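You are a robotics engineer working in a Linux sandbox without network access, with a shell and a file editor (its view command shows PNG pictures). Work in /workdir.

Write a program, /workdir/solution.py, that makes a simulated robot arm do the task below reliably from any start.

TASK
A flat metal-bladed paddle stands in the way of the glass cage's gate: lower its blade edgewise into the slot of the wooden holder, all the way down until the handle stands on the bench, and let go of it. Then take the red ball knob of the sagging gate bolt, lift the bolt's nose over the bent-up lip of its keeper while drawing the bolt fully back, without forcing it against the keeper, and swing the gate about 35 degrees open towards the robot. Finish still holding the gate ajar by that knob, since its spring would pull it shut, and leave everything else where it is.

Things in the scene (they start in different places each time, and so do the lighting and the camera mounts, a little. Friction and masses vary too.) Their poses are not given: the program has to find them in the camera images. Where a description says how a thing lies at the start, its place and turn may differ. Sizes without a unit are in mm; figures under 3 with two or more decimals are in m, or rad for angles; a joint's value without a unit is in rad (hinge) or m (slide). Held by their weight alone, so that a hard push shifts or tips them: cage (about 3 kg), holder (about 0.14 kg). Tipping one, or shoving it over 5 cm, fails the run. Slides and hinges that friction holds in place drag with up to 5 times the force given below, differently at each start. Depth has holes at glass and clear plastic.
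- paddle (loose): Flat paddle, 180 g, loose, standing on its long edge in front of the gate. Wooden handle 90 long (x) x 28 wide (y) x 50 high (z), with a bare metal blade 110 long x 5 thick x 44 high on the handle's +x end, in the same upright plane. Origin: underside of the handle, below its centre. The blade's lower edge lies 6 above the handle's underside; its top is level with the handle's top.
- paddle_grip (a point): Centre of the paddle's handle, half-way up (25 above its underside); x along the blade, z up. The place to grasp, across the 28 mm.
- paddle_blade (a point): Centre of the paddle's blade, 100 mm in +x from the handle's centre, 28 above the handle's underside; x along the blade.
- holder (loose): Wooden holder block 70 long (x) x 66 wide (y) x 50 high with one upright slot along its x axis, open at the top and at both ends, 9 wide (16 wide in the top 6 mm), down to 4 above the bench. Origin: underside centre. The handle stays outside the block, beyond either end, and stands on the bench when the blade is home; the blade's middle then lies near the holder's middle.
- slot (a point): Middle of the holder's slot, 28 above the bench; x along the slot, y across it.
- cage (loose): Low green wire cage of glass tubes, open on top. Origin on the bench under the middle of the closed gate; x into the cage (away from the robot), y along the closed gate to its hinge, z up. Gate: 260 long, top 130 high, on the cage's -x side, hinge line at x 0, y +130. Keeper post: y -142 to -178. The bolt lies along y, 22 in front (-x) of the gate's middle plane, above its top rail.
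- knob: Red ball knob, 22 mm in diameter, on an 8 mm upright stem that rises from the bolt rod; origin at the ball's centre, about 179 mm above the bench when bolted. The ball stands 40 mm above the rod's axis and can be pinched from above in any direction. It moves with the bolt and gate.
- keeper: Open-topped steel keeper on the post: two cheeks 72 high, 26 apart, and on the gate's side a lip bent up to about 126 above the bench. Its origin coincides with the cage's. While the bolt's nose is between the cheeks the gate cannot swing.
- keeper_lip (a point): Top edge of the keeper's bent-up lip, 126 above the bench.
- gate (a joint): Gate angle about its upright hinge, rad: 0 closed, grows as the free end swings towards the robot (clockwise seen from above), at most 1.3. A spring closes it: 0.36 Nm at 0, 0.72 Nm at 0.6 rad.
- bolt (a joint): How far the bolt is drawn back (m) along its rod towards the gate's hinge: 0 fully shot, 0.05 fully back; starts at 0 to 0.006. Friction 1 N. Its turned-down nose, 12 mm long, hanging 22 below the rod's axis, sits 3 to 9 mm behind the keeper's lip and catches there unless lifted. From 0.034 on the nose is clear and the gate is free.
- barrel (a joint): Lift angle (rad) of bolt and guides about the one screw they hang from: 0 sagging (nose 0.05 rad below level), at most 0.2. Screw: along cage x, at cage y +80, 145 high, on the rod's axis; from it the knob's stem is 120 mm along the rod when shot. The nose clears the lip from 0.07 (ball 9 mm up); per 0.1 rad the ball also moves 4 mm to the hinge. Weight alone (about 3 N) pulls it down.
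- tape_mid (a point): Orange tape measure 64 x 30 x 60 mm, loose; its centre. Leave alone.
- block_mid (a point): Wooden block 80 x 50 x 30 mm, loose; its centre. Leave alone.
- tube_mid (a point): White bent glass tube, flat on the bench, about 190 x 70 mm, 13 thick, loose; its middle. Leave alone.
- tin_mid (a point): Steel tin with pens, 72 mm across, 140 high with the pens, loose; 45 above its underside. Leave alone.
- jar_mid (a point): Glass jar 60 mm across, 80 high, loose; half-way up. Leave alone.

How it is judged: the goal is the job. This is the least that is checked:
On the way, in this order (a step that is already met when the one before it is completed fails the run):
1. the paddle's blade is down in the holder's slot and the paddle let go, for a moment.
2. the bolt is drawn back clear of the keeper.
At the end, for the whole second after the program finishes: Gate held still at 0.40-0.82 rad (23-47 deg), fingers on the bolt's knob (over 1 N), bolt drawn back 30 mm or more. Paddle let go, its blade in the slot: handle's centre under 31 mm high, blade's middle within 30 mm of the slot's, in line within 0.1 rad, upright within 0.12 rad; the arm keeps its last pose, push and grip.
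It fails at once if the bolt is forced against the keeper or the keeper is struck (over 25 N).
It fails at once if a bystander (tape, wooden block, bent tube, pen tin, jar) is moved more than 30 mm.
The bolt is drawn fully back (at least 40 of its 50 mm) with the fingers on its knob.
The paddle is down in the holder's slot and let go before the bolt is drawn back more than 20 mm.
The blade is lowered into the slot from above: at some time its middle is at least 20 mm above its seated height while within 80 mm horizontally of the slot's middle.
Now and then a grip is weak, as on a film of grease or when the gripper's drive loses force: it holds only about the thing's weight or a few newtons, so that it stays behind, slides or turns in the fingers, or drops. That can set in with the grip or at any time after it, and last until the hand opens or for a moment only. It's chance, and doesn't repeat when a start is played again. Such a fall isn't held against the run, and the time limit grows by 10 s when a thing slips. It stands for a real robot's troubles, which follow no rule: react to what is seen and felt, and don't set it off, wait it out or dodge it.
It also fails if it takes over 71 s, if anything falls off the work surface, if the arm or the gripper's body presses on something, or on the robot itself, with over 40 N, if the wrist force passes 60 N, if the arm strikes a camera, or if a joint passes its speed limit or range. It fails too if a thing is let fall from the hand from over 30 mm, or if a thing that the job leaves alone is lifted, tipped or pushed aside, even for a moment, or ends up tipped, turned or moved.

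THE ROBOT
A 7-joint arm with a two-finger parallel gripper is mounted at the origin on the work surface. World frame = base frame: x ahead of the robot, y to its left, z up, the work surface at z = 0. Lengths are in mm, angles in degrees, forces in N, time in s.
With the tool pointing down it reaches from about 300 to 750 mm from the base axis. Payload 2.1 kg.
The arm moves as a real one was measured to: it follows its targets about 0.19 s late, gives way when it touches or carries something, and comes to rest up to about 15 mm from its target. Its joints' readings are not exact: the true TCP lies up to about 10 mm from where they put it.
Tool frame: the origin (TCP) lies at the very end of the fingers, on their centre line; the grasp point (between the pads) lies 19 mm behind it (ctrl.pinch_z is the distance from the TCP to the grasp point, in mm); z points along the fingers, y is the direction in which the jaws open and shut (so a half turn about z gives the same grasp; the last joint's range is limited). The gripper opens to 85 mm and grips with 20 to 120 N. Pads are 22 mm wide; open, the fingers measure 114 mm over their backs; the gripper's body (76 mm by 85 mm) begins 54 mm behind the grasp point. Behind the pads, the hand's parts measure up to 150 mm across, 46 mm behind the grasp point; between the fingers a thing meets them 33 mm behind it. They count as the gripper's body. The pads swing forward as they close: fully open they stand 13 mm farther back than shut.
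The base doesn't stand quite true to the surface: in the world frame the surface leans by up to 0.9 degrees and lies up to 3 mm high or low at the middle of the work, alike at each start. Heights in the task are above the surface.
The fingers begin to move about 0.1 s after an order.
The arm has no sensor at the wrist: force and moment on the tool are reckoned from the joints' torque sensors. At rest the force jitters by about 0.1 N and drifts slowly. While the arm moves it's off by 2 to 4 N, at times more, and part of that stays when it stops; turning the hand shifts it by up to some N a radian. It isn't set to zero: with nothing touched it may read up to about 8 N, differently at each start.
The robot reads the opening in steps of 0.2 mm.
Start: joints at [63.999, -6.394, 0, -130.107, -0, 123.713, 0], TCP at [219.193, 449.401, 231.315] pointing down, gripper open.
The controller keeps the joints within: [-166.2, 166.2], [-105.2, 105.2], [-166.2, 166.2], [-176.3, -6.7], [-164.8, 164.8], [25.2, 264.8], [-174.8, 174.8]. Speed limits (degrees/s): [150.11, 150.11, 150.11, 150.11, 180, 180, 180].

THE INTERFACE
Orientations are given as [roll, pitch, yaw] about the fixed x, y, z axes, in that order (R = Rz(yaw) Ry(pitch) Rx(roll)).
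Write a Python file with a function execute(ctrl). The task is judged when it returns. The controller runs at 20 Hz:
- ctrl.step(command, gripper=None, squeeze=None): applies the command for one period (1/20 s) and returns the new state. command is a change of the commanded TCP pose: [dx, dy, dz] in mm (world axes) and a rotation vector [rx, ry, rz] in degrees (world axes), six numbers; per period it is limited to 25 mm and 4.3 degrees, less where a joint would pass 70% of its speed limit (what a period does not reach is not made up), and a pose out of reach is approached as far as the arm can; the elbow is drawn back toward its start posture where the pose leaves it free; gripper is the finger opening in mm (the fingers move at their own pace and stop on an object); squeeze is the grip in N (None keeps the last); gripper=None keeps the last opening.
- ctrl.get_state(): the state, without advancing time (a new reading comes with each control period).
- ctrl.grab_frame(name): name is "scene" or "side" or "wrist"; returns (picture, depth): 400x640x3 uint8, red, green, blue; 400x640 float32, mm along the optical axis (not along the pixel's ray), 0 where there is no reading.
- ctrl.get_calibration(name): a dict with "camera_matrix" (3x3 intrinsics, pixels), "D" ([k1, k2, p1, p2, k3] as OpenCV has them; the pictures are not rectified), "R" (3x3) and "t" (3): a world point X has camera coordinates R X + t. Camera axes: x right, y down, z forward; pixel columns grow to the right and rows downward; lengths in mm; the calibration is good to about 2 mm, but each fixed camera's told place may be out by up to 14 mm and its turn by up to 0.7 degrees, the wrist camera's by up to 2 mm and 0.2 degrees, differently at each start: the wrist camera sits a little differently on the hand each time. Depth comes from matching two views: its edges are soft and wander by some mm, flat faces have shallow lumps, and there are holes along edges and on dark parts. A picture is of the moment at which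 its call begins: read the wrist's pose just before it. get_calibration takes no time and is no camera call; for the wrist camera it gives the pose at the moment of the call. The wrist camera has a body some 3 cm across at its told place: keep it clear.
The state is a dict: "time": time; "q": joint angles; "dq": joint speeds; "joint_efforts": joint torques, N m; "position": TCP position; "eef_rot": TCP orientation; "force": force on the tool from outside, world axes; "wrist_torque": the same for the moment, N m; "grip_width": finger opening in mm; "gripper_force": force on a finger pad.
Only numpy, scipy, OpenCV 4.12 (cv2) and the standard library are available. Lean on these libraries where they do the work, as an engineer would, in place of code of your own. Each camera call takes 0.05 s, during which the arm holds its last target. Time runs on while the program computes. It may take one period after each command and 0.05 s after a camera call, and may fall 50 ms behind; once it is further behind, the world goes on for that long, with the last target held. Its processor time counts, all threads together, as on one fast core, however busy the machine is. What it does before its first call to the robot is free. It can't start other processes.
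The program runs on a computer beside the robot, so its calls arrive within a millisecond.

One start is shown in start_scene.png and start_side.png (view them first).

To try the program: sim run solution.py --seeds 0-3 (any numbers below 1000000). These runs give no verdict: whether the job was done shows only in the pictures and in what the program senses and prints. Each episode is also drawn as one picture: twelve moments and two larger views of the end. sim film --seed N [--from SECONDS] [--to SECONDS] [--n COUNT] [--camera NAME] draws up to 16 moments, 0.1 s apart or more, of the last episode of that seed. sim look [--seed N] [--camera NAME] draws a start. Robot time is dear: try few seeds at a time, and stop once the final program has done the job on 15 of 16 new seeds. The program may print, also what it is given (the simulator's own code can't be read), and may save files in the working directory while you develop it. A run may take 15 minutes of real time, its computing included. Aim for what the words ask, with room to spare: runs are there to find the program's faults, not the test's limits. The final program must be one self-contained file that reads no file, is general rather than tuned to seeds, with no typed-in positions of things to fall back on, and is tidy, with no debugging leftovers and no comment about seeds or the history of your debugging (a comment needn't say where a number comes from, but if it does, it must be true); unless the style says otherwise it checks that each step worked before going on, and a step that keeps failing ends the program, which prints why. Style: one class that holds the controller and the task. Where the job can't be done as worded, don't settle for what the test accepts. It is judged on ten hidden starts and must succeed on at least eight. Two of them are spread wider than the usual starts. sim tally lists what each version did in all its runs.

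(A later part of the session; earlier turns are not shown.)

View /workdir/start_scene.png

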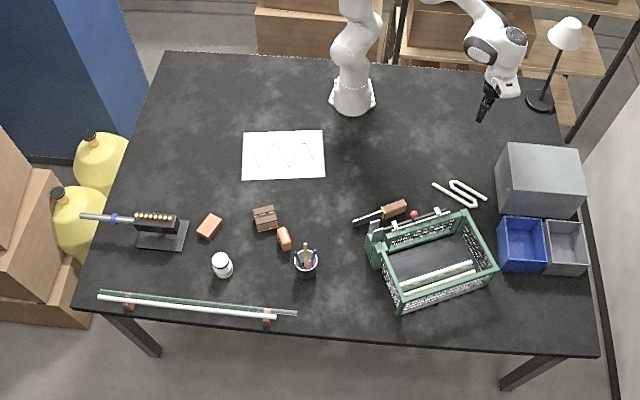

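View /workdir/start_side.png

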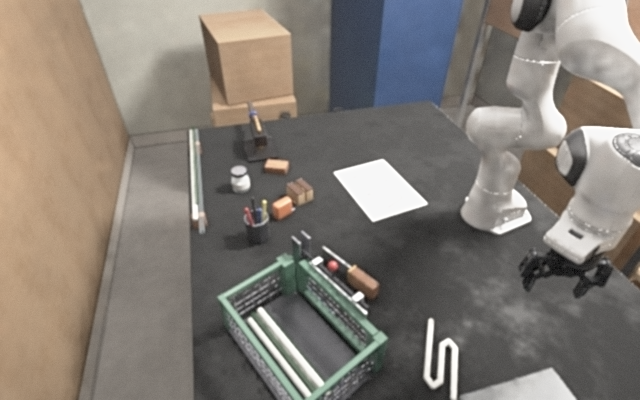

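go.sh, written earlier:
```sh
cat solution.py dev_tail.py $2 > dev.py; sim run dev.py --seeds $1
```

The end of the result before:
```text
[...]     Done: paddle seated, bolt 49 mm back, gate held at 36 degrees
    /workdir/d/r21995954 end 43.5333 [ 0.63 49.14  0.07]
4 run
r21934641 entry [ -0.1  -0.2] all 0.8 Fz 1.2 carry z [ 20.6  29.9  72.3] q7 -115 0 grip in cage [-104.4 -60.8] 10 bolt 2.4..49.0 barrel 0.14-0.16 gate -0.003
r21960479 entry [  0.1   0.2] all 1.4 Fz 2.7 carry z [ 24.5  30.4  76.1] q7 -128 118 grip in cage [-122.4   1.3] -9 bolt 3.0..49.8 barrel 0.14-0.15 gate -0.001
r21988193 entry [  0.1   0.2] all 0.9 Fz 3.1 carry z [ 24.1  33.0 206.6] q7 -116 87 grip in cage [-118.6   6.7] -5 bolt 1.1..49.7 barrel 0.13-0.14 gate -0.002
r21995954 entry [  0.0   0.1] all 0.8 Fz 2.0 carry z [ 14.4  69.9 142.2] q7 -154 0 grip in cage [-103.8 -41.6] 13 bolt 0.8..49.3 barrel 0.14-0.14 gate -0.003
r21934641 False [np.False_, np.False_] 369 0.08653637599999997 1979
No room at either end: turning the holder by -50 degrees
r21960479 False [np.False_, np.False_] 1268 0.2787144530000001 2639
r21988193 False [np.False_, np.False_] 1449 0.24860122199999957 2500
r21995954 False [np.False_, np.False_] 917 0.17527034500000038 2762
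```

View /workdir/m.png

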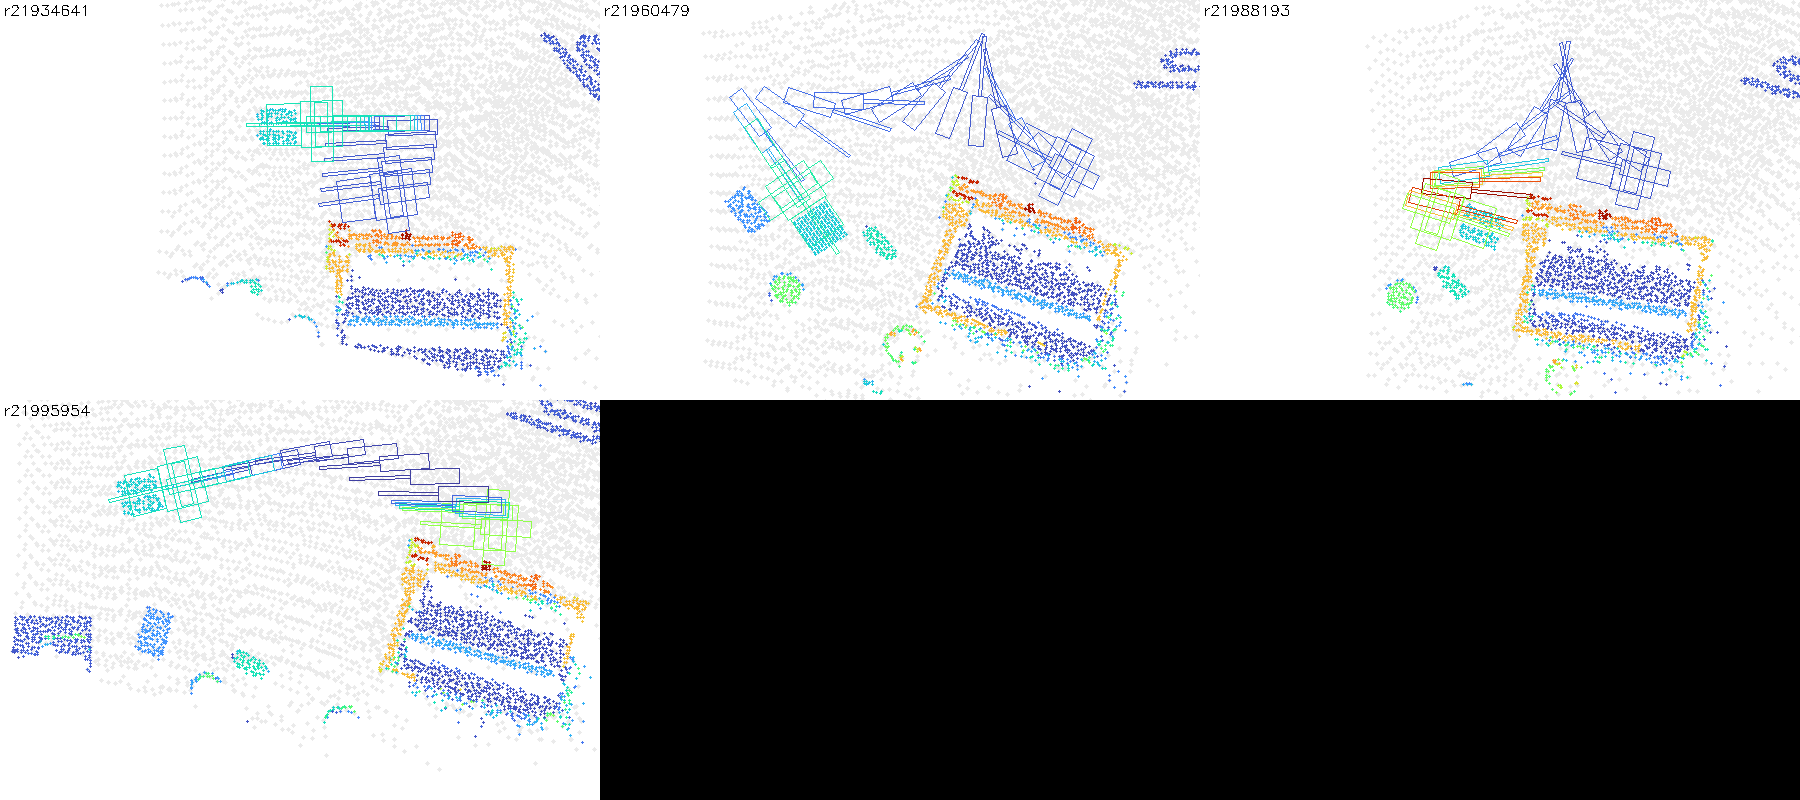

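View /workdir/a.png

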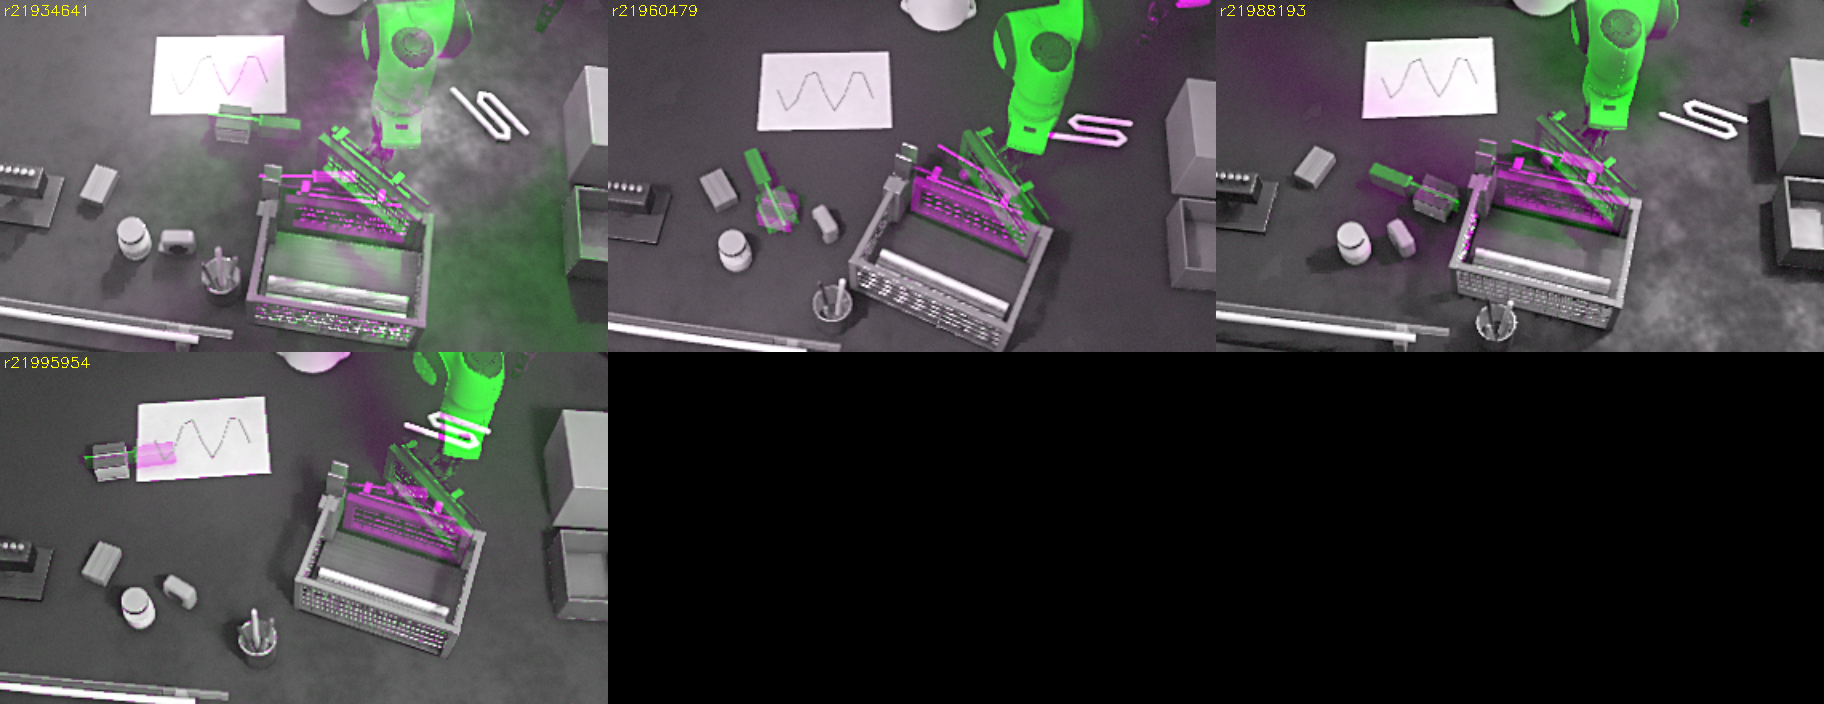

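```bash
cd /workdir && cat solution.py
```

```bash
cd /workdir && sim tally | tail -30; ls; cat df.py; cat go.sh
```

```text
"""Stow the paddle in its holder, draw the gate's bolt and hold the gate ajar.

Lengths are in mm, angles in radians, poses are 4x4 matrices. The scene camera only says
where to look; all that is touched is measured with the wrist camera, relative to the
bench as it shows in the same picture. A step that goes wrong raises RuntimeError.
"""
from collections import deque
from contextlib import suppress
from itertools import product
from types import SimpleNamespace

import cv2
import numpy as np
from numpy.linalg import inv, norm
from scipy import ndimage, optimize, special, stats
from scipy.spatial import KDTree
from scipy.spatial.transform import Rotation

PERIOD = 0.05
LAG_STEPS = 4                       # periods by which the arm trails its targets
TRIM_GAIN = 0.1
TRIM_LIMIT = np.array([20, 20, 20, 0.06, 0.06, 0.06])
STEP_SHIFT, STEP_TURN = 24.5, np.radians(4.2)
LINKS = ((0, 333, 0), (0, 0, -1), (0, 316, 1), (82.5, 0, 1), (-82.5, 384, -1), (0, 0, 1),
         (88, 0, 1))                # length, offset and twist in quarter turns
# The arm as springs, at the joints and at the flange, with friction; in N m, rad and mm.
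JOINT_STIFFNESS = np.array([40, 30, 50, 25, 35, 25, 10])
FLANGE_STIFFNESS = np.array([0.4e-3, 0.4e-3, 0.4e-3, 15, 15, 15])
FLANGE_BEHIND = 173
FRICTION = np.array([0, 1.0, 0, 0.9, 0.65, 0.52, 0.33])     # joints 1 and 3 would hunt if led
IMBALANCE = np.array([0, -0.9, 0, 0.3, 0, 0.13, 0])
WRIST_RANGE = np.radians(166)
REACH = (320, 750)
FULLY_OPEN = 85
PAD_HALF_WIDTH = 11
TRAVEL_HEIGHT = 240

# Top faces, as rectangles (x from, x to, y from, y to) in the thing's own frame.
PADDLE = SimpleNamespace(height=50, rects=np.array([[-45, 45, -14, 14], [40, 155, -2.5, 2.5]]))
HOLDER = SimpleNamespace(height=50, rects=np.array([[-35, 35, 8, 31], [-35, 35, -31, -8]]))
CAGE = SimpleNamespace(height=130, rects=np.array([[-10, 10, -130, 130], [12, 44, -178, -142],
                                                   [40, 210, -168, -156], [10, 210, 137, 149],
                                                   [198, 210, -168, 149]]))
COARSE_TO_FINE, FINE = (20, 10, 5), (5, 5, 5)      # search widths in fitting these outlines

PADDLE_WEIGHT = 1.8
HANDLE_WIDTH, HANDLE_OPENING = 28, 55
HOLDER_WIDTH = 62                   # above its foot
BLADE_MIDDLE, BLADE_TIP = 100, 155
GRIP_AHEAD = 18                     # from the handle's centre towards the centre of mass
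GRIP_HEIGHT = 28
CARRY_GAP, SIDE_GAP = 14, 15
HOVER = 54                          # handle's height with the blade just above the holder
ENTERED = 30                        # and with the blade well into the slot's narrow part
# Handle, blade, fingers, knuckles, body and camera: rectangle and underside in the paddle's frame.
CARRIED = (([-45, 45, -14, 14], 0), ([45, 155, -3, 3], 6),
           ([GRIP_AHEAD - 12, GRIP_AHEAD + 12, -40, 40], 6),
           ([GRIP_AHEAD - 20, GRIP_AHEAD + 20, -68, 68], 55),
           ([GRIP_AHEAD - 38, GRIP_AHEAD + 38, -42, 42], 80),
           ([GRIP_AHEAD + 38, GRIP_AHEAD + 100, -38, 38], 130))
# Holder, open fingers, knuckles and body, in the holder's frame.
TURNING = (([-35, 35, -33, 33], 0), ([-12, 12, -57, 57], 26), ([-20, 20, -75, 75], 70),
           ([-38, 38, -42, 42], 92))

BALL_RADIUS, KNOB_OPENING = 11, 48
HINGE_Y = 130
SCREW = np.array([-22.0, 80.0, 145.0])
STEM_ALONG, STEM_UP, SAG = 120, 40, 0.05
BOLT_TRAVEL = 50
BOLT_WEIGHT = 3
BARREL_CLEAR, BARREL_LIFTED, BARREL_EASED = 0.07, 0.13, 0.07
SPRING, SPRING_RATE = 360, 600      # N mm, N mm per rad
KNOB_LEVER = 120                    # from the hinge to the knob with the bolt back
GATE_GOAL = np.radians(35)

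DOWN = np.diag([1.0, -1.0, -1.0, 1.0])


def pose(x=0.0, y=0.0, z=0.0, yaw=0.0):
    c, s = np.cos(yaw), np.sin(yaw)
    return np.array([[c, -s, 0, x], [s, c, 0, y], [0, 0, 1, z], [0, 0, 0, 1]])


def rigid(rotation, position):
    frame = np.eye(4)
    frame[:3, :3], frame[:3, 3] = rotation, position
    return frame


def apply(frame, points):
    return points @ frame[:3, :3].T + frame[:3, 3]


def yaw_of(frame):
    return np.arctan2(frame[1, 0], frame[0, 0])


def place_of(frame):
    return np.array([frame[0, 3], frame[1, 3], yaw_of(frame)])


def wrap(angle):
    return (angle + np.pi) % (2 * np.pi) - np.pi


def difference(goal, start):
    """Shift and rotation vector, in world axes, that take start to goal."""
    turn = Rotation.from_matrix(goal[:3, :3] @ start[:3, :3].T).as_rotvec()
    return np.r_[goal[:3, 3] - start[:3, 3], turn]


def span(change):
    """Size of a shift and turn, the turn counted at 100 mm from its axis."""
    return max(norm(change[:3]), 100 * norm(change[3:]))


def displaced(frame, change):
    turn = Rotation.from_rotvec(change[3:]).as_matrix()
    return rigid(turn @ frame[:3, :3], frame[:3, 3] + change[:3])


def jacobians(angles, *points):
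    """The arm's Jacobian for each of some points that move with the hand."""
    frame, axes, origins = np.eye(4), [], []
    for (length, offset, twist), angle in zip(LINKS, angles):
        flat = 1 - abs(twist)
        link = rigid([[1, 0, 0], [0, flat, -twist], [0, twist, flat]], [length, 0, 0])
        frame = frame @ link @ pose(z=offset, yaw=angle)
        axes.append(frame[:3, 2])
        origins.append(frame[:3, 3])
    return [np.hstack([np.cross(axes, point - np.array(origins)), axes]).T for point in points]


def plane_frame(slope_x, slope_y, height):
    """Frame whose xy plane is z = slope_x x + slope_y y + height."""
    turn, _ = Rotation.align_vectors([[-slope_x, -slope_y, 1]], [[0, 0, 1]])
    return rigid(turn.as_matrix(), [0, 0, height])


def fit_bench(points, tolerance):
    design = np.c_[points[:, :2], np.ones(len(points))]
    plane = np.zeros(3)
    for band in np.geomspace(35, tolerance, 5):
        near = abs(points[:, 2] - design @ plane) < band
        if near.sum() < 100:
            raise RuntimeError("the bench is not in view")
        plane = np.linalg.lstsq(design[near], points[near, 2], rcond=None)[0]
    return plane_frame(*plane)


def blobs(mask, least):
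    """Masks of the connected patches of at least that many pixels, largest first."""
    _, labels, table, _ = cv2.connectedComponentsWithStats(mask.astype(np.uint8))
    areas = table[1:, cv2.CC_STAT_AREA]
    return [labels == i + 1 for i in np.argsort(-areas) if areas[i] >= least]


def morph(mask, operation, size):
    return cv2.morphologyEx(mask.astype(np.uint8), operation, np.ones((size, size), np.uint8)) > 0


def outline_distance(rects, xy, place=(0, 0, 0)):
    """Distance of points outside (+) or inside (-) rectangles placed at (x, y, yaw)."""
    c, s = np.cos(place[2]), np.sin(place[2])
    dx, dy = xy[:, 0] - place[0], xy[:, 1] - place[1]
    x, y = c * dx + s * dy, c * dy - s * dx
    return np.min([np.maximum(np.maximum(x0 - x, x - x1), np.maximum(y0 - y, y - y1))
                   for x0, x1, y0, y1 in rects], axis=0)


def cut(view, base, height, slack=3.5):
    """Where the rays cross a plane above base, and which end on it or get that far."""
    points = apply(inv(base), view.points)
    eye = apply(inv(base), view.eye)
    rays = view.rays @ base[:3, :3]
    xy = eye[:2] + rays[..., :2] * (height - eye[2]) / np.minimum(rays[..., 2:], -0.01)
    reached = view.valid & (points[..., 2] < height + slack)
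    return SimpleNamespace(base=base, xy=xy, reached=reached,
                           top=reached & (points[..., 2] > height - slack))


def fit_top(section, shape, guess, bands=COARSE_TO_FINE):
    """Refine the pose of a thing by its top face; returns it and the overlap (0 to 1)."""
    place = place_of(inv(section.base) @ guess)
    xy, top = section.xy[section.reached], section.top[section.reached]
    close = outline_distance(shape.rects, xy, place) < 3 * bands[0]
    xy, top = xy[close], top[close]
    for band in bands:
        near = np.flatnonzero(abs(outline_distance(shape.rects, xy, place)) < band)
        near = near[::1 + len(near) // 3000]
        if top[near].sum() < 30:
            return guess, 0.0

        def mismatch(p):            # p[3] takes up what soft depth edges shave off a face
            distance = outline_distance(shape.rects, xy[near], place + p[:3]) + p[3]
            return np.r_[special.expit(-7 * distance / band) - top[near], p[3]]
        place += optimize.least_squares(mismatch, np.zeros(4), x_scale=[2, 2, 0.04, 1],
                                        ftol=1e-4, max_nfev=20).x[:3]
    distance = outline_distance(shape.rects, xy, place)
    inside, seen = distance < 0, top & (distance < 5)
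    overlap = (inside & seen).sum() / max((inside | seen).sum(), 1)
    return section.base @ pose(place[0], place[1], 0, place[2]), overlap


def match_outline(xy, shape, cell, turns):
    """Rough pose, and share covered, of the top face that best explains some points.

    The search runs over a grid of the given cell size and over turns in degrees."""
    if len(xy) < 50:
        return np.eye(4), 0.0
    reach = cell * np.ceil(np.hypot(*abs(shape.rects).reshape(-1, 2, 2).max((0, 2))) / cell + 5)
    xs, ys = (np.arange(low - reach, high + reach + 2 * cell, cell)
              for low, high in zip(xy.min(0), xy.max(0)))
    image = (np.histogram2d(*xy.T, (xs, ys))[0] > 0).astype(np.float32)
    grid = np.mgrid[-reach:reach + 1:cell, -reach:reach + 1:cell]
    distance = outline_distance(shape.rects, grid.reshape(2, -1).T).reshape(grid[0].shape) / cell
    face, surround = distance < 0.6, abs(distance - 3) < 1.3
    template = (face - 0.5 * surround).astype(np.float32) / np.float32(face.sum())
    matches = []
    for turn in turns:
        scores = cv2.matchTemplate(image, ndimage.rotate(template, turn, reshape=False, order=1),
                                   cv2.TM_CCORR)
        _, score, _, (column, row) = cv2.minMaxLoc(scores)
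        matches.append((score, xs[row], ys[column], turn))
    score, x, y, turn = max(matches)
    return pose(x + reach + cell / 2, y + reach + cell / 2, 0, np.radians(turn)), score


def find_standing(view, shape, slack):
    """Pose of a thing standing anywhere in a wrist view, or None."""
    section = cut(view, view.bench, shape.height, slack)
    guess, _ = match_outline(section.xy[section.top], shape, 4, range(0, 360, 3))
    found, overlap = fit_top(section, shape, view.bench @ guess, FINE)
    shown = (outline_distance(shape.rects, section.xy[section.top], place_of(guess)) < 2).sum()
    pixel = (apply(inv(view.bench), view.eye)[2] - shape.height) / view.focal
    area = np.diff(shape.rects.reshape(-1, 2, 2)).prod(axis=1).sum()
    return found if overlap > 0.68 and shown * pixel ** 2 > 0.55 * area else None


def fit_paddle(view, guess, bands=COARSE_TO_FINE):
    """Pose of the paddle, level or pitched, in about the upright plane of guess, or None."""
    x, y, z = apply(inv(guess), view.points[view.valid]).T
    ridge = (abs(y) < 9) & (z > -10) & (z < 125) & (view.points[view.valid][:, 2] > 22)
    x, z = x[ridge], z[ridge]
    crest = []
    for station in range(-30, 140, 5):
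        heights = z[abs(x - station) < 2.5]
        if len(heights) > 3:
            crest.append((station, np.median(heights[heights > np.percentile(heights, 90) - 2.5])))
    if len(crest) < 8:
        return None
    slope, height = stats.siegelslopes(*np.transpose(crest)[::-1])
    base = guess @ plane_frame(slope, 0, height) @ pose(z=-PADDLE.height)
    found, overlap = fit_top(cut(view, base, PADDLE.height), PADDLE, base, bands)
    return found if overlap > 0.62 else None


def find_fallen_paddle(view, known, last):
    """Pose of the paddle, standing or leaning, among the things not known before, or None."""
    points = apply(inv(view.bench), view.points)
    fresh = beyond_fingers(view) & (points[..., 2] > 35) & (points[..., 2] < 125)
    fresh[fresh] = KDTree(known[:, :2]).query(view.points[fresh][:, :2])[0] > 12
    for patch in blobs(morph(fresh, cv2.MORPH_OPEN, 5), 200):
        centre, size, angle = cv2.minAreaRect(points[patch][:, :2].astype(np.float32))
        yaw = np.radians(angle) + (np.pi / 2 if size[1] > size[0] else 0)
        yaw = yaw_of(last) + wrap(2 * (yaw - yaw_of(last))) / 2
        for bands in (FINE, COARSE_TO_FINE):
            found = fit_paddle(view, view.bench @ pose(*centre, 0, yaw), bands)
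            if found is not None and norm((found - last)[:2, 3]) < 150:
                return found
    return None


def beyond_fingers(view):
    fingers = view.valid & (apply(inv(view.hand), view.points)[..., 2] < 10)
    return view.valid & ~morph(fingers, cv2.MORPH_DILATE, int(view.focal / 12) | 1)


def find_ball(view, expected, within):
    """Centre of the red ball near where it is expected, or None."""
    r, g, b = np.moveaxis(view.picture.astype(np.int16), -1, 0)
    red = (r - g > 15) & (r > 1.3 * g) & (abs(g - b) < 0.3 * (r - g))
    for patch in blobs(red, 25):
        points = view.points[morph(patch, cv2.MORPH_ERODE, 3) & view.valid]
        points = points[norm(points - expected, axis=1) < within + BALL_RADIUS]
        if len(points) < 15:
            continue
        front = np.median(points, axis=0)
        start = front + 0.8 * BALL_RADIUS * (front - view.eye) / norm(front - view.eye)
        fit = optimize.least_squares(lambda c: norm(points - c, axis=1) - BALL_RADIUS, start,
                                     loss="cauchy", f_scale=0.7, ftol=1e-4)
        if np.median(abs(fit.fun)) < 1.5:
            return fit.x
    return None


def knob_frame(gate, bolt, barrel):
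    """Frame at the ball's centre with the gate's axes, in the cage's frame."""
    c, s = np.cos(barrel - SAG), np.sin(barrel - SAG)
    along = STEM_ALONG - bolt
    ball = SCREW + [0, STEM_UP * s - along * c - HINGE_Y, along * s + STEM_UP * c]
    return pose(y=HINGE_Y, yaw=-gate) @ pose(*ball)


def knob_joints(ball):
    """Gate, bolt and barrel for a ball's centre given in the cage's frame."""
    x, y, up = ball[0], ball[1] - HINGE_Y, ball[2] - SCREW[2]
    from_hinge = np.sqrt(x ** 2 + y ** 2 - SCREW[0] ** 2)
    gate = np.arctan2(-x, -y) - np.arctan2(-SCREW[0], from_hinge)
    from_screw = from_hinge - (HINGE_Y - SCREW[1])
    along = np.sqrt(from_screw ** 2 + up ** 2 - STEM_UP ** 2)
    barrel = np.arctan2(up, from_screw) - np.arctan2(STEM_UP, along) + SAG
    return np.array([gate, STEM_ALONG - along, barrel])


class GateTask:
    def __init__(self, ctrl):
        self.ctrl = ctrl
        self.state = ctrl.get_state()
        self.command = self.hand
        self.targets = deque([self.hand] * LAG_STEPS, maxlen=LAG_STEPS)
        self.forces = deque([self.state["force"]], maxlen=3)
        self.trim = np.zeros(6)     # added to the targets to make up for what lead() misses
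        self.load = np.zeros(3)     # the force that the hand is expected to exert
        self.rays = {}
        self.obstacles = np.empty((0, 3))
        self.seen = np.empty((0, 2))
        # The hand on the paddle, turned so that its camera looks down on the blade.
        self.grip = pose(GRIP_AHEAD, 0, GRIP_HEIGHT - ctrl.pinch_z, np.pi) @ DOWN
< truncated lines 330-695 >
...e(self.holder @ pose(z=90) @ grip, speed=120)
        self.hold(0.3)
        self.measure_holder(self.look())
        self.rise(TRAVEL_HEIGHT)

    def back_off(self):
        self.set_fingers(FULLY_OPEN)
        self.rise(TRAVEL_HEIGHT)

    def route(self, start, end, bulge, run_in):
        """Rows of x, y, height and yaw: a curve bulging towards the robot, then a straight run."""
        a, b = start[:2, 3], (end @ pose(-run_in))[:2, 3]
        swing = self.swing(start @ self.grip, end @ self.grip)
        u = np.linspace(0, 1, 3 + int((norm(b - a) + bulge + BLADE_MIDDLE * abs(swing)) / 10))
        curve = a + np.outer(u, b - a) - np.outer(4 * bulge * u * (1 - u), (a + b) / norm(a + b))
        places = np.c_[curve, yaw_of(start) + swing * u]
        run = np.linspace(places[-1], [*end[:2, 3], places[-1, 2]], 1 + run_in // 10)
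        places = np.vstack([places, run[1:]])
        heights = np.array([self.clear_height(place, places[[0, -1]]) for place in places], float)
        heights = ndimage.uniform_filter1d(ndimage.maximum_filter1d(heights, 3), 3)
        return np.c_[places[:, :2], heights + CARRY_GAP, places[:, 2]]

    def plan_carry(self):
        """A path of the hand, and its length, that takes the paddle to above the slot.

        It keeps close to the bench and, where it has to rise, moves along the blade if it
        can, so that a paddle that slips comes down on its edge."""
        def cost(route):
            dx, dy = np.diff(route[:, :2], axis=0).T
            raised, yaw = route[1:, 2] - CARRY_GAP, route[1:, 3]
            sideways = abs(dy * np.cos(yaw) - dx * np.sin(yaw))
            radii = norm(route[:, :2], axis=1)
            beyond = max(REACH[0] - radii.min(), radii.max() - REACH[1], 0)
            return (np.hypot(dx, dy) @ (1 + (raised / 45) ** 2) + sideways @ raised / 10
                    + 30 * beyond + 5000 * self.unseen(route[:, [0, 1, 3]]))

        start, end = self.on_bench(self.paddle), self.seat
        route = min((self.route(start, end, bulge, run_in)
                     for bulge in (0, 30, 70, 120) for run_in in (0, 150)), key=cost)
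        length = np.r_[0, np.cumsum(norm(np.diff(route, axis=0) * [1, 1, 2.5, 220], axis=1))]
        benches = [frame @ inv(pose(*row[:2], 0, row[3]))
                   for frame, row in ((start, route[0]), (end, route[-1]))]

        def path(share):
            place = pose(*(np.interp(share * length[-1], length, column) for column in route.T))
            near, far = (bench @ place for bench in benches)
            return displaced(near, share * difference(far, near)) @ self.grip
        return path, length[-1]

    def off_the_bolt(self, share=1):
        """A shift away from the gate for a hand whose knuckles would graze the bolt."""
        x, y, _ = apply(inv(self.cage) @ self.paddle, self.grip[:3, 3])
        needed = np.clip(x + 125, 0, 12) if x < 0 and abs(y) < HINGE_Y else 0
        return pose(*-share * needed * self.cage[:3, 0])

    def approach_paddle(self):
        self.step(self.target, gripper=HANDLE_OPENING)
        above = (inv(self.paddle) @ self.target)[2, 3]
        if above > 150:
            self.move(self.off_the_bolt(2) @ self.paddle @ pose(z=TRAVEL_HEIGHT - 20) @ self.grip)
        self.move(self.off_the_bolt() @ self.paddle @ pose(z=60) @ self.grip, speed=200)
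        self.hold(0.3)
        bands = COARSE_TO_FINE if self.clear_of_holder() else FINE
        found = fit_paddle(self.look(), self.on_bench(self.paddle), bands)
        if found is None:
            raise RuntimeError("the paddle is not below the hand")
        leaning = abs((inv(self.bench) @ found)[2, 0]) > 0.05
        self.paddle = found if leaning else self.on_bench(found)

    def grasp_paddle(self):
        self.move(self.paddle @ self.grip, speed=70, guard=15)
        self.settle(1.5)
        self.set_fingers(0, squeeze=60)
        self.paddle_in_hand = self.check_held()

    def sight_slot(self):
        """Measure blade and slot in one picture, so that the camera's errors cancel.

        Returns the paddle's seated pose and the hand's pose on the paddle."""
        view = self.look()
        held = self.watch_paddle(view, slack=20)
        self.measure_holder(view)
        return self.seat, inv(held)

    def insert_paddle(self):
        """Lower the blade into the slot; if it catches, lift it and try a little to the side."""
        seat, grip = self.sight_slot()
        for aside in (0, 1.5, -1.5):
            self.move(seat @ pose(0, aside, HOVER) @ grip, speed=60)
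            self.settle(1.0)
            seat, grip = self.sight_slot()
            for height in np.arange(HOVER, ENTERED, -0.6):
                self.step(seat @ pose(0, aside, height) @ grip)
            self.lower_paddle(seat @ pose(y=aside), grip, speed=45)
            self.held_paddle()
            if max((inv(seat) @ self.paddle @ pose(x))[2, 3] for x in (0, BLADE_MIDDLE)) < 4:
                return
            self.check_held()
        raise RuntimeError("the blade did not go down the slot")

    def lower_paddle(self, place, grip, speed):
        """Lower the paddle until it presses gently on the bench or on what is in its way."""
        with suppress(RuntimeError):
            self.move(place @ pose(z=4) @ grip, speed=speed, guard=8)
            self.move(place @ pose(z=-3) @ grip, speed=30, guard=8)
        self.hold(0.3)

    def let_go_of_paddle(self):
        self.load = np.zeros(3)
        self.give_way()
        self.set_fingers(HANDLE_OPENING)
        self.paddle_in_hand = None
        self.move(self.off_the_bolt() @ self.target @ pose(z=-65), speed=130)

    def paddle_is_seated(self):
        self.move(self.seat @ pose(30, 0, 130) @ self.grip)
        self.hold(0.2)
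        view = self.look()
        section = cut(view, view.bench, HOLDER.height)
        holder, holder_overlap = fit_top(section, HOLDER, self.holder)
        paddle, paddle_overlap = fit_top(section, PADDLE, holder @ pose(-self.stand_off), FINE)
        if holder_overlap > 0.6:
            self.holder = holder
        blade = inv(holder) @ paddle @ pose(BLADE_MIDDLE)
        return (min(holder_overlap, paddle_overlap) > 0.6 and abs(blade[0, 3]) < 22
                and abs(blade[1, 3]) < 4 and abs(yaw_of(blade)) < 0.08)

    def stow_paddle(self):
        if self.paddle_disturbed:
            blade = inv(self.holder) @ self.paddle @ pose(BLADE_MIDDLE)
            if norm(blade[:2, 3]) < 25 and self.paddle_is_seated():
                return              # it has slid home
            self.find_paddle_again()
        self.paddle_disturbed = True
        self.approach_paddle()
        path, length = self.plan_carry()
        self.grasp_paddle()
        self.load = np.array([0, 0, PADDLE_WEIGHT])
        self.move(path(0), speed=80, watch=self.watch_paddle)
        self.hold(0.2)
        self.watch_paddle()
        self.follow(path, 0.3 + length / 200, watch=self.watch_paddle, guard=14)
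        self.hold(0.3)
        self.insert_paddle()
        self.let_go_of_paddle()
        if not self.paddle_is_seated():
            raise RuntimeError("the paddle is not seated in the slot")

    def put_paddle_down(self):
        """After a mishap: stand the paddle, if it is still held, on clear bench and open."""
        self.step(self.target, squeeze=120)
        self.hold(0.2)
        if self.held_paddle(self.look(stride=4)) is not None:
            place = here = self.on_bench(self.paddle)
            if not self.over_clear_bench():
                place = self.on_bench(self.clear_spot)
                self.rise((here @ pose(z=HOVER + 6) @ self.grip)[2, 3])
                self.move(place @ inv(here) @ self.target, speed=120, watch=self.check_held,
                          guard=10)
            self.lower_paddle(place, inv(self.check_held()), speed=60)
            self.paddle = place
        elif self.pinching_handle() and self.over_clear_bench():
            self.lower_paddle(self.on_bench(self.paddle), self.grip, speed=25)
        if self.state["grip_width"] < 45:
            self.let_go_of_paddle()

    # The bolt and the gate

    def hand_at_knob(self, joints):
        """The jaws close across the gate, so that a pad bears the spring's pull."""
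        return (self.cage @ knob_frame(*joints) @ pose(yaw=np.pi / 2) @ DOWN
                @ pose(*-self.ball_in_hand))

    def joints(self):
        """Gate, bolt and barrel, from where the hand holds the ball."""
        return knob_joints(apply(inv(self.cage) @ self.hand, self.ball_in_hand))

    def locate_knob(self):
        """Measure the cage from above its gate and return the ball's centre."""
        shot = knob_frame(0, 3, 0)
        self.rise(TRAVEL_HEIGHT)
        self.step(self.target, gripper=FULLY_OPEN)
        self.move(self.cage @ shot @ pose(-15, 0, 90, np.pi / 2) @ DOWN)
        self.hold(0.3)
        view = self.look()
        ball = find_ball(view, (self.cage @ shot)[:3, 3], 90)
        if ball is None:
            raise RuntimeError("the knob was not found")
        guess = self.cage
        if not self.cage_measured:
            x, y, _ = apply(inv(view.bench), ball)
            guess = view.bench @ pose(x, y, shot[2, 3], yaw_of(self.cage)) @ inv(shot)
        cage, overlap = fit_top(cut(view, view.bench, CAGE.height), CAGE, guess)
        gate, bolt, _ = knob_joints(apply(inv(cage), ball))
        if overlap < 0.55 or not (-0.04 < gate < 0.2 and -5 < bolt < BOLT_TRAVEL + 5):
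            raise RuntimeError("the gate was not found by the knob")
        self.cage, self.cage_measured = cage, True
        return ball

    def grasp_knob(self):
        ball = self.locate_knob()
        gate, bolt, barrel = knob_joints(apply(inv(self.cage), ball))
        joints = (gate if gate > 0.04 else 0, bolt, barrel if barrel > 0.04 else 0)
        self.ball_in_hand = np.array([0, 0, -self.ctrl.pinch_z])
        self.step(self.target, gripper=KNOB_OPENING)
        for height, tolerance in ((35, 5), (0, 1.2)):
            self.move(pose(z=height) @ self.hand_at_knob(joints), speed=80, guard=12)
            self.settle(tolerance)
            ball = find_ball(self.capture(), ball, 12)
            if ball is None:
                raise RuntimeError("the knob is not below the hand")
            # The arm's own error changes as it moves: keep the cage tied to the ball as seen.
            self.cage = pose(*ball - (self.cage @ knob_frame(*joints))[:3, 3]) @ self.cage
        if not 14 < self.set_fingers(0, squeeze=45) < 26:
            raise RuntimeError("the fingers missed the knob")
        self.watch_knob()

    def watch_knob(self):
        """Keep track of the ball between the pads; raise before it can slide off them."""
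        view = self.capture()
        ball = find_ball(view, apply(view.hand, self.ball_in_hand), 40)
        slid = np.inf
        if ball is not None and self.state["grip_width"] > 10:
            x, _, z = self.ball_in_hand = apply(inv(view.hand), ball)
            slid = max(abs(x) / PAD_HALF_WIDTH, abs(z / self.ctrl.pinch_z + 1))
        if slid > 1:
            self.ball_in_hand = None
            raise RuntimeError("the knob slipped out of the fingers")
        if slid > 0.6 or self.state["grip_width"] > 2 * BALL_RADIUS + 8:
            raise RuntimeError("the knob slipped in the fingers")

    def guide_knob(self, start, end, guard=16, watched=True):
        start, change = np.array(start), np.subtract(end, start)
        seconds = 0.3 + max(abs(change) / [0.3, 30, 0.2])

        def path(share):
            joints = start + share * change
            pull = (SPRING + SPRING_RATE * joints[0]) / KNOB_LEVER if joints[0] > 0.01 else 0
            self.load = (self.cage @ knob_frame(*joints))[:3, :3] @ [-pull, 0, BOLT_WEIGHT]
            return self.hand_at_knob(joints)
        self.follow(path, seconds, watch=self.watch_knob if watched else None, guard=guard)

    def await_knob(self, goal, reached, complaint):
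        for _ in range(6):
            self.guide_knob(goal, goal)
            if reached(*self.joints()):
                return
        raise RuntimeError(complaint)

    def open_gate(self):
        """Lift the bolt, draw it to its end stop and swing the gate, checking each in turn."""
        self.grasp_knob()
        start = self.joints()
        gate = max(start[0], 0.002)
        lifted, drawn = (gate, start[1], BARREL_LIFTED), (gate, BOLT_TRAVEL + 2, BARREL_LIFTED)
        self.guide_knob(start, lifted)
        self.await_knob(lifted, lambda _, __, barrel: barrel > BARREL_CLEAR + 0.03,
                        "the bolt's nose did not rise over the lip")
        unloaded = self.trim.copy()
        self.guide_knob(lifted, drawn)
        self.hold(0.4)
        self.await_knob(drawn, lambda _, bolt, __: bolt > BOLT_TRAVEL - 5,
                        "the bolt did not come fully back")
        self.trim = 0.75 * unloaded + 0.25 * self.trim      # lean only lightly on the end stop
        bolt = self.joints()[1]
        ajar = (GATE_GOAL, bolt, BARREL_EASED)
        self.guide_knob((gate, bolt, BARREL_LIFTED), ajar, guard=20)
        self.await_knob(ajar, lambda angle, *_: abs(angle - GATE_GOAL) < 0.05,
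                        "the gate did not swing open")
        self.hold(0.4, gain=0)
        self.watch_knob()
        if abs(self.joints()[0] - GATE_GOAL) > 0.1:
            raise RuntimeError("the gate did not stay open")

    def put_knob_back(self):
        """After a mishap: ease the gate shut, if the knob is still held, and open the hand."""
        if self.ball_in_hand is not None:
            self.step(self.target, squeeze=120)
            gate, bolt, barrel = self.joints()
            if gate > 0.1:
                self.guide_knob((gate, bolt, barrel), (0.02, bolt, barrel), watched=False)
        self.load = np.zeros(3)
        self.give_way()
        self.set_fingers(KNOB_OPENING)
        self.ball_in_hand = None

    # The task

    def attempt(self, action, recover=None, tries=4):
        """Run a step, recovering and repeating it if it fails; the last failure is passed on."""
        for left in reversed(range(tries)):
            try:
                return action()
            except RuntimeError as error:
                print(f"At {self.state['time']:.1f} s: {error}")
                if recover:
                    self.attempt(recover, tries=2)
                if not left:
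                    raise

    def run(self):
        try:
            places = self.attempt(self.glance)
            self.attempt(lambda: self.survey(places), self.back_off, tries=2)
            self.attempt(self.stow_paddle, self.put_paddle_down)
            self.attempt(self.open_gate, self.put_knob_back)
        except RuntimeError as error:
            print(f"Stopped: {error}")
        else:
            gate, bolt, _ = self.joints()
            print(f"Done: paddle seated, bolt {bolt:.0f} mm back, "
                  f"gate held at {np.degrees(gate):.0f} degrees")


def execute(ctrl):
    GateTask(ctrl).run()
```

```text
versions 1-14: 31 runs
version 15, dev_hover.py: 1 runs, on seeds 15; peak wrist force 8 N, highest fall 39 mm, largest shift of a thing to be left alone 0 mm
version 16, dev_swing.py: 1 runs, on seeds 13; peak wrist force 10 N, highest fall 0 mm, largest shift of a thing to be left alone 0 mm
version 17, dev_rise.py: 1 runs, on seeds 14; peak wrist force 10 N, highest fall 38 mm, largest shift of a thing to be left alone 0 mm
version 18, dev_lift.py: 1 runs, on seeds 13; peak wrist force 10 N, highest fall 0 mm, largest shift of a thing to be left alone 0 mm
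version 19, dev_high.py: 1 runs, on seeds 11; peak wrist force 11 N, highest fall 7 mm, largest shift of a thing to be left alone 0 mm
version 20, dev.py: 12 runs, on seeds 20-31; peak wrist force 13 N, highest fall 11 mm, largest shift of a thing to be left alone 0 mm
version 21, dev.py: 4 runs, on seeds 13,21,23-24; peak wrist force 10 N, highest fall 0 mm, largest shift of a thing to be left alone 0 mm
version 22, dev.py: 4 runs, on seeds 13,23-24,32; peak wrist force 11 N, highest fall 0 mm, largest shift of a thing to be left alone 0 mm
version 23, dev.py: 8 runs, on seeds 40-47; peak wrist force 11 N, highest fall 0 mm, largest shift of a thing to be left alone 23 mm
version 24, dev_weak.py: 1 runs, on seeds 12; peak wrist force 9 N, highest fall 0 mm, largest shift of a thing to be left alone 0 mm
version 25, dev_draw.py: 1 runs, on seeds 16; peak wrist force 9 N, highest fall 0 mm, largest shift of a thing to be left alone 0 mm
version 26, dev.py: 4 runs, on seeds 23,40,46-47; peak wrist force 11 N, highest fall 0 mm, largest shift of a thing to be left alone 0 mm
The program as it stands hasn't run.
a.png
b.png
d
dev.py
dev_draw.py
dev_high.py
dev_hover.py
dev_lift.py
dev_low.py
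dev_rise.py
dev_swing.py
dev_tail.py
dev_weak.py
df.py
ed.py
fr.py
go.sh
idn.py
idn2.py
idn3.py
idn4.py
inj.py
inj.sh
ins.py
lg.py
m.png
m2.png
p0.py
p1.py
pics
pl.py
sol_dbg.py
solution.py
st.py
start_scene.png
start_side.png
t2.py
t3.py
t4.py
t5.py
t_glance.py
u.py
from u import *
ims=[]
for f in sorted(glob.glob('d/r*.pkl')):
    fr=pickle.load(open(f[:-4]+'.f000','rb')); a,b=[cv2.cvtColor(x[1],cv2.COLOR_RGB2GRAY) for x in fr[:2]]
    ims.append(cv2.putText(cv2.resize(np.dstack([a,b,a])[110:330,150:530],None,fx=1.6,fy=1.6),f[2:-4],(3,15),0,.5,(0,255,255)))
cv2.imwrite('a.png',tile(ims,3))
cat solution.py dev_tail.py $2 > dev.py; sim run dev.py --seeds $1
```

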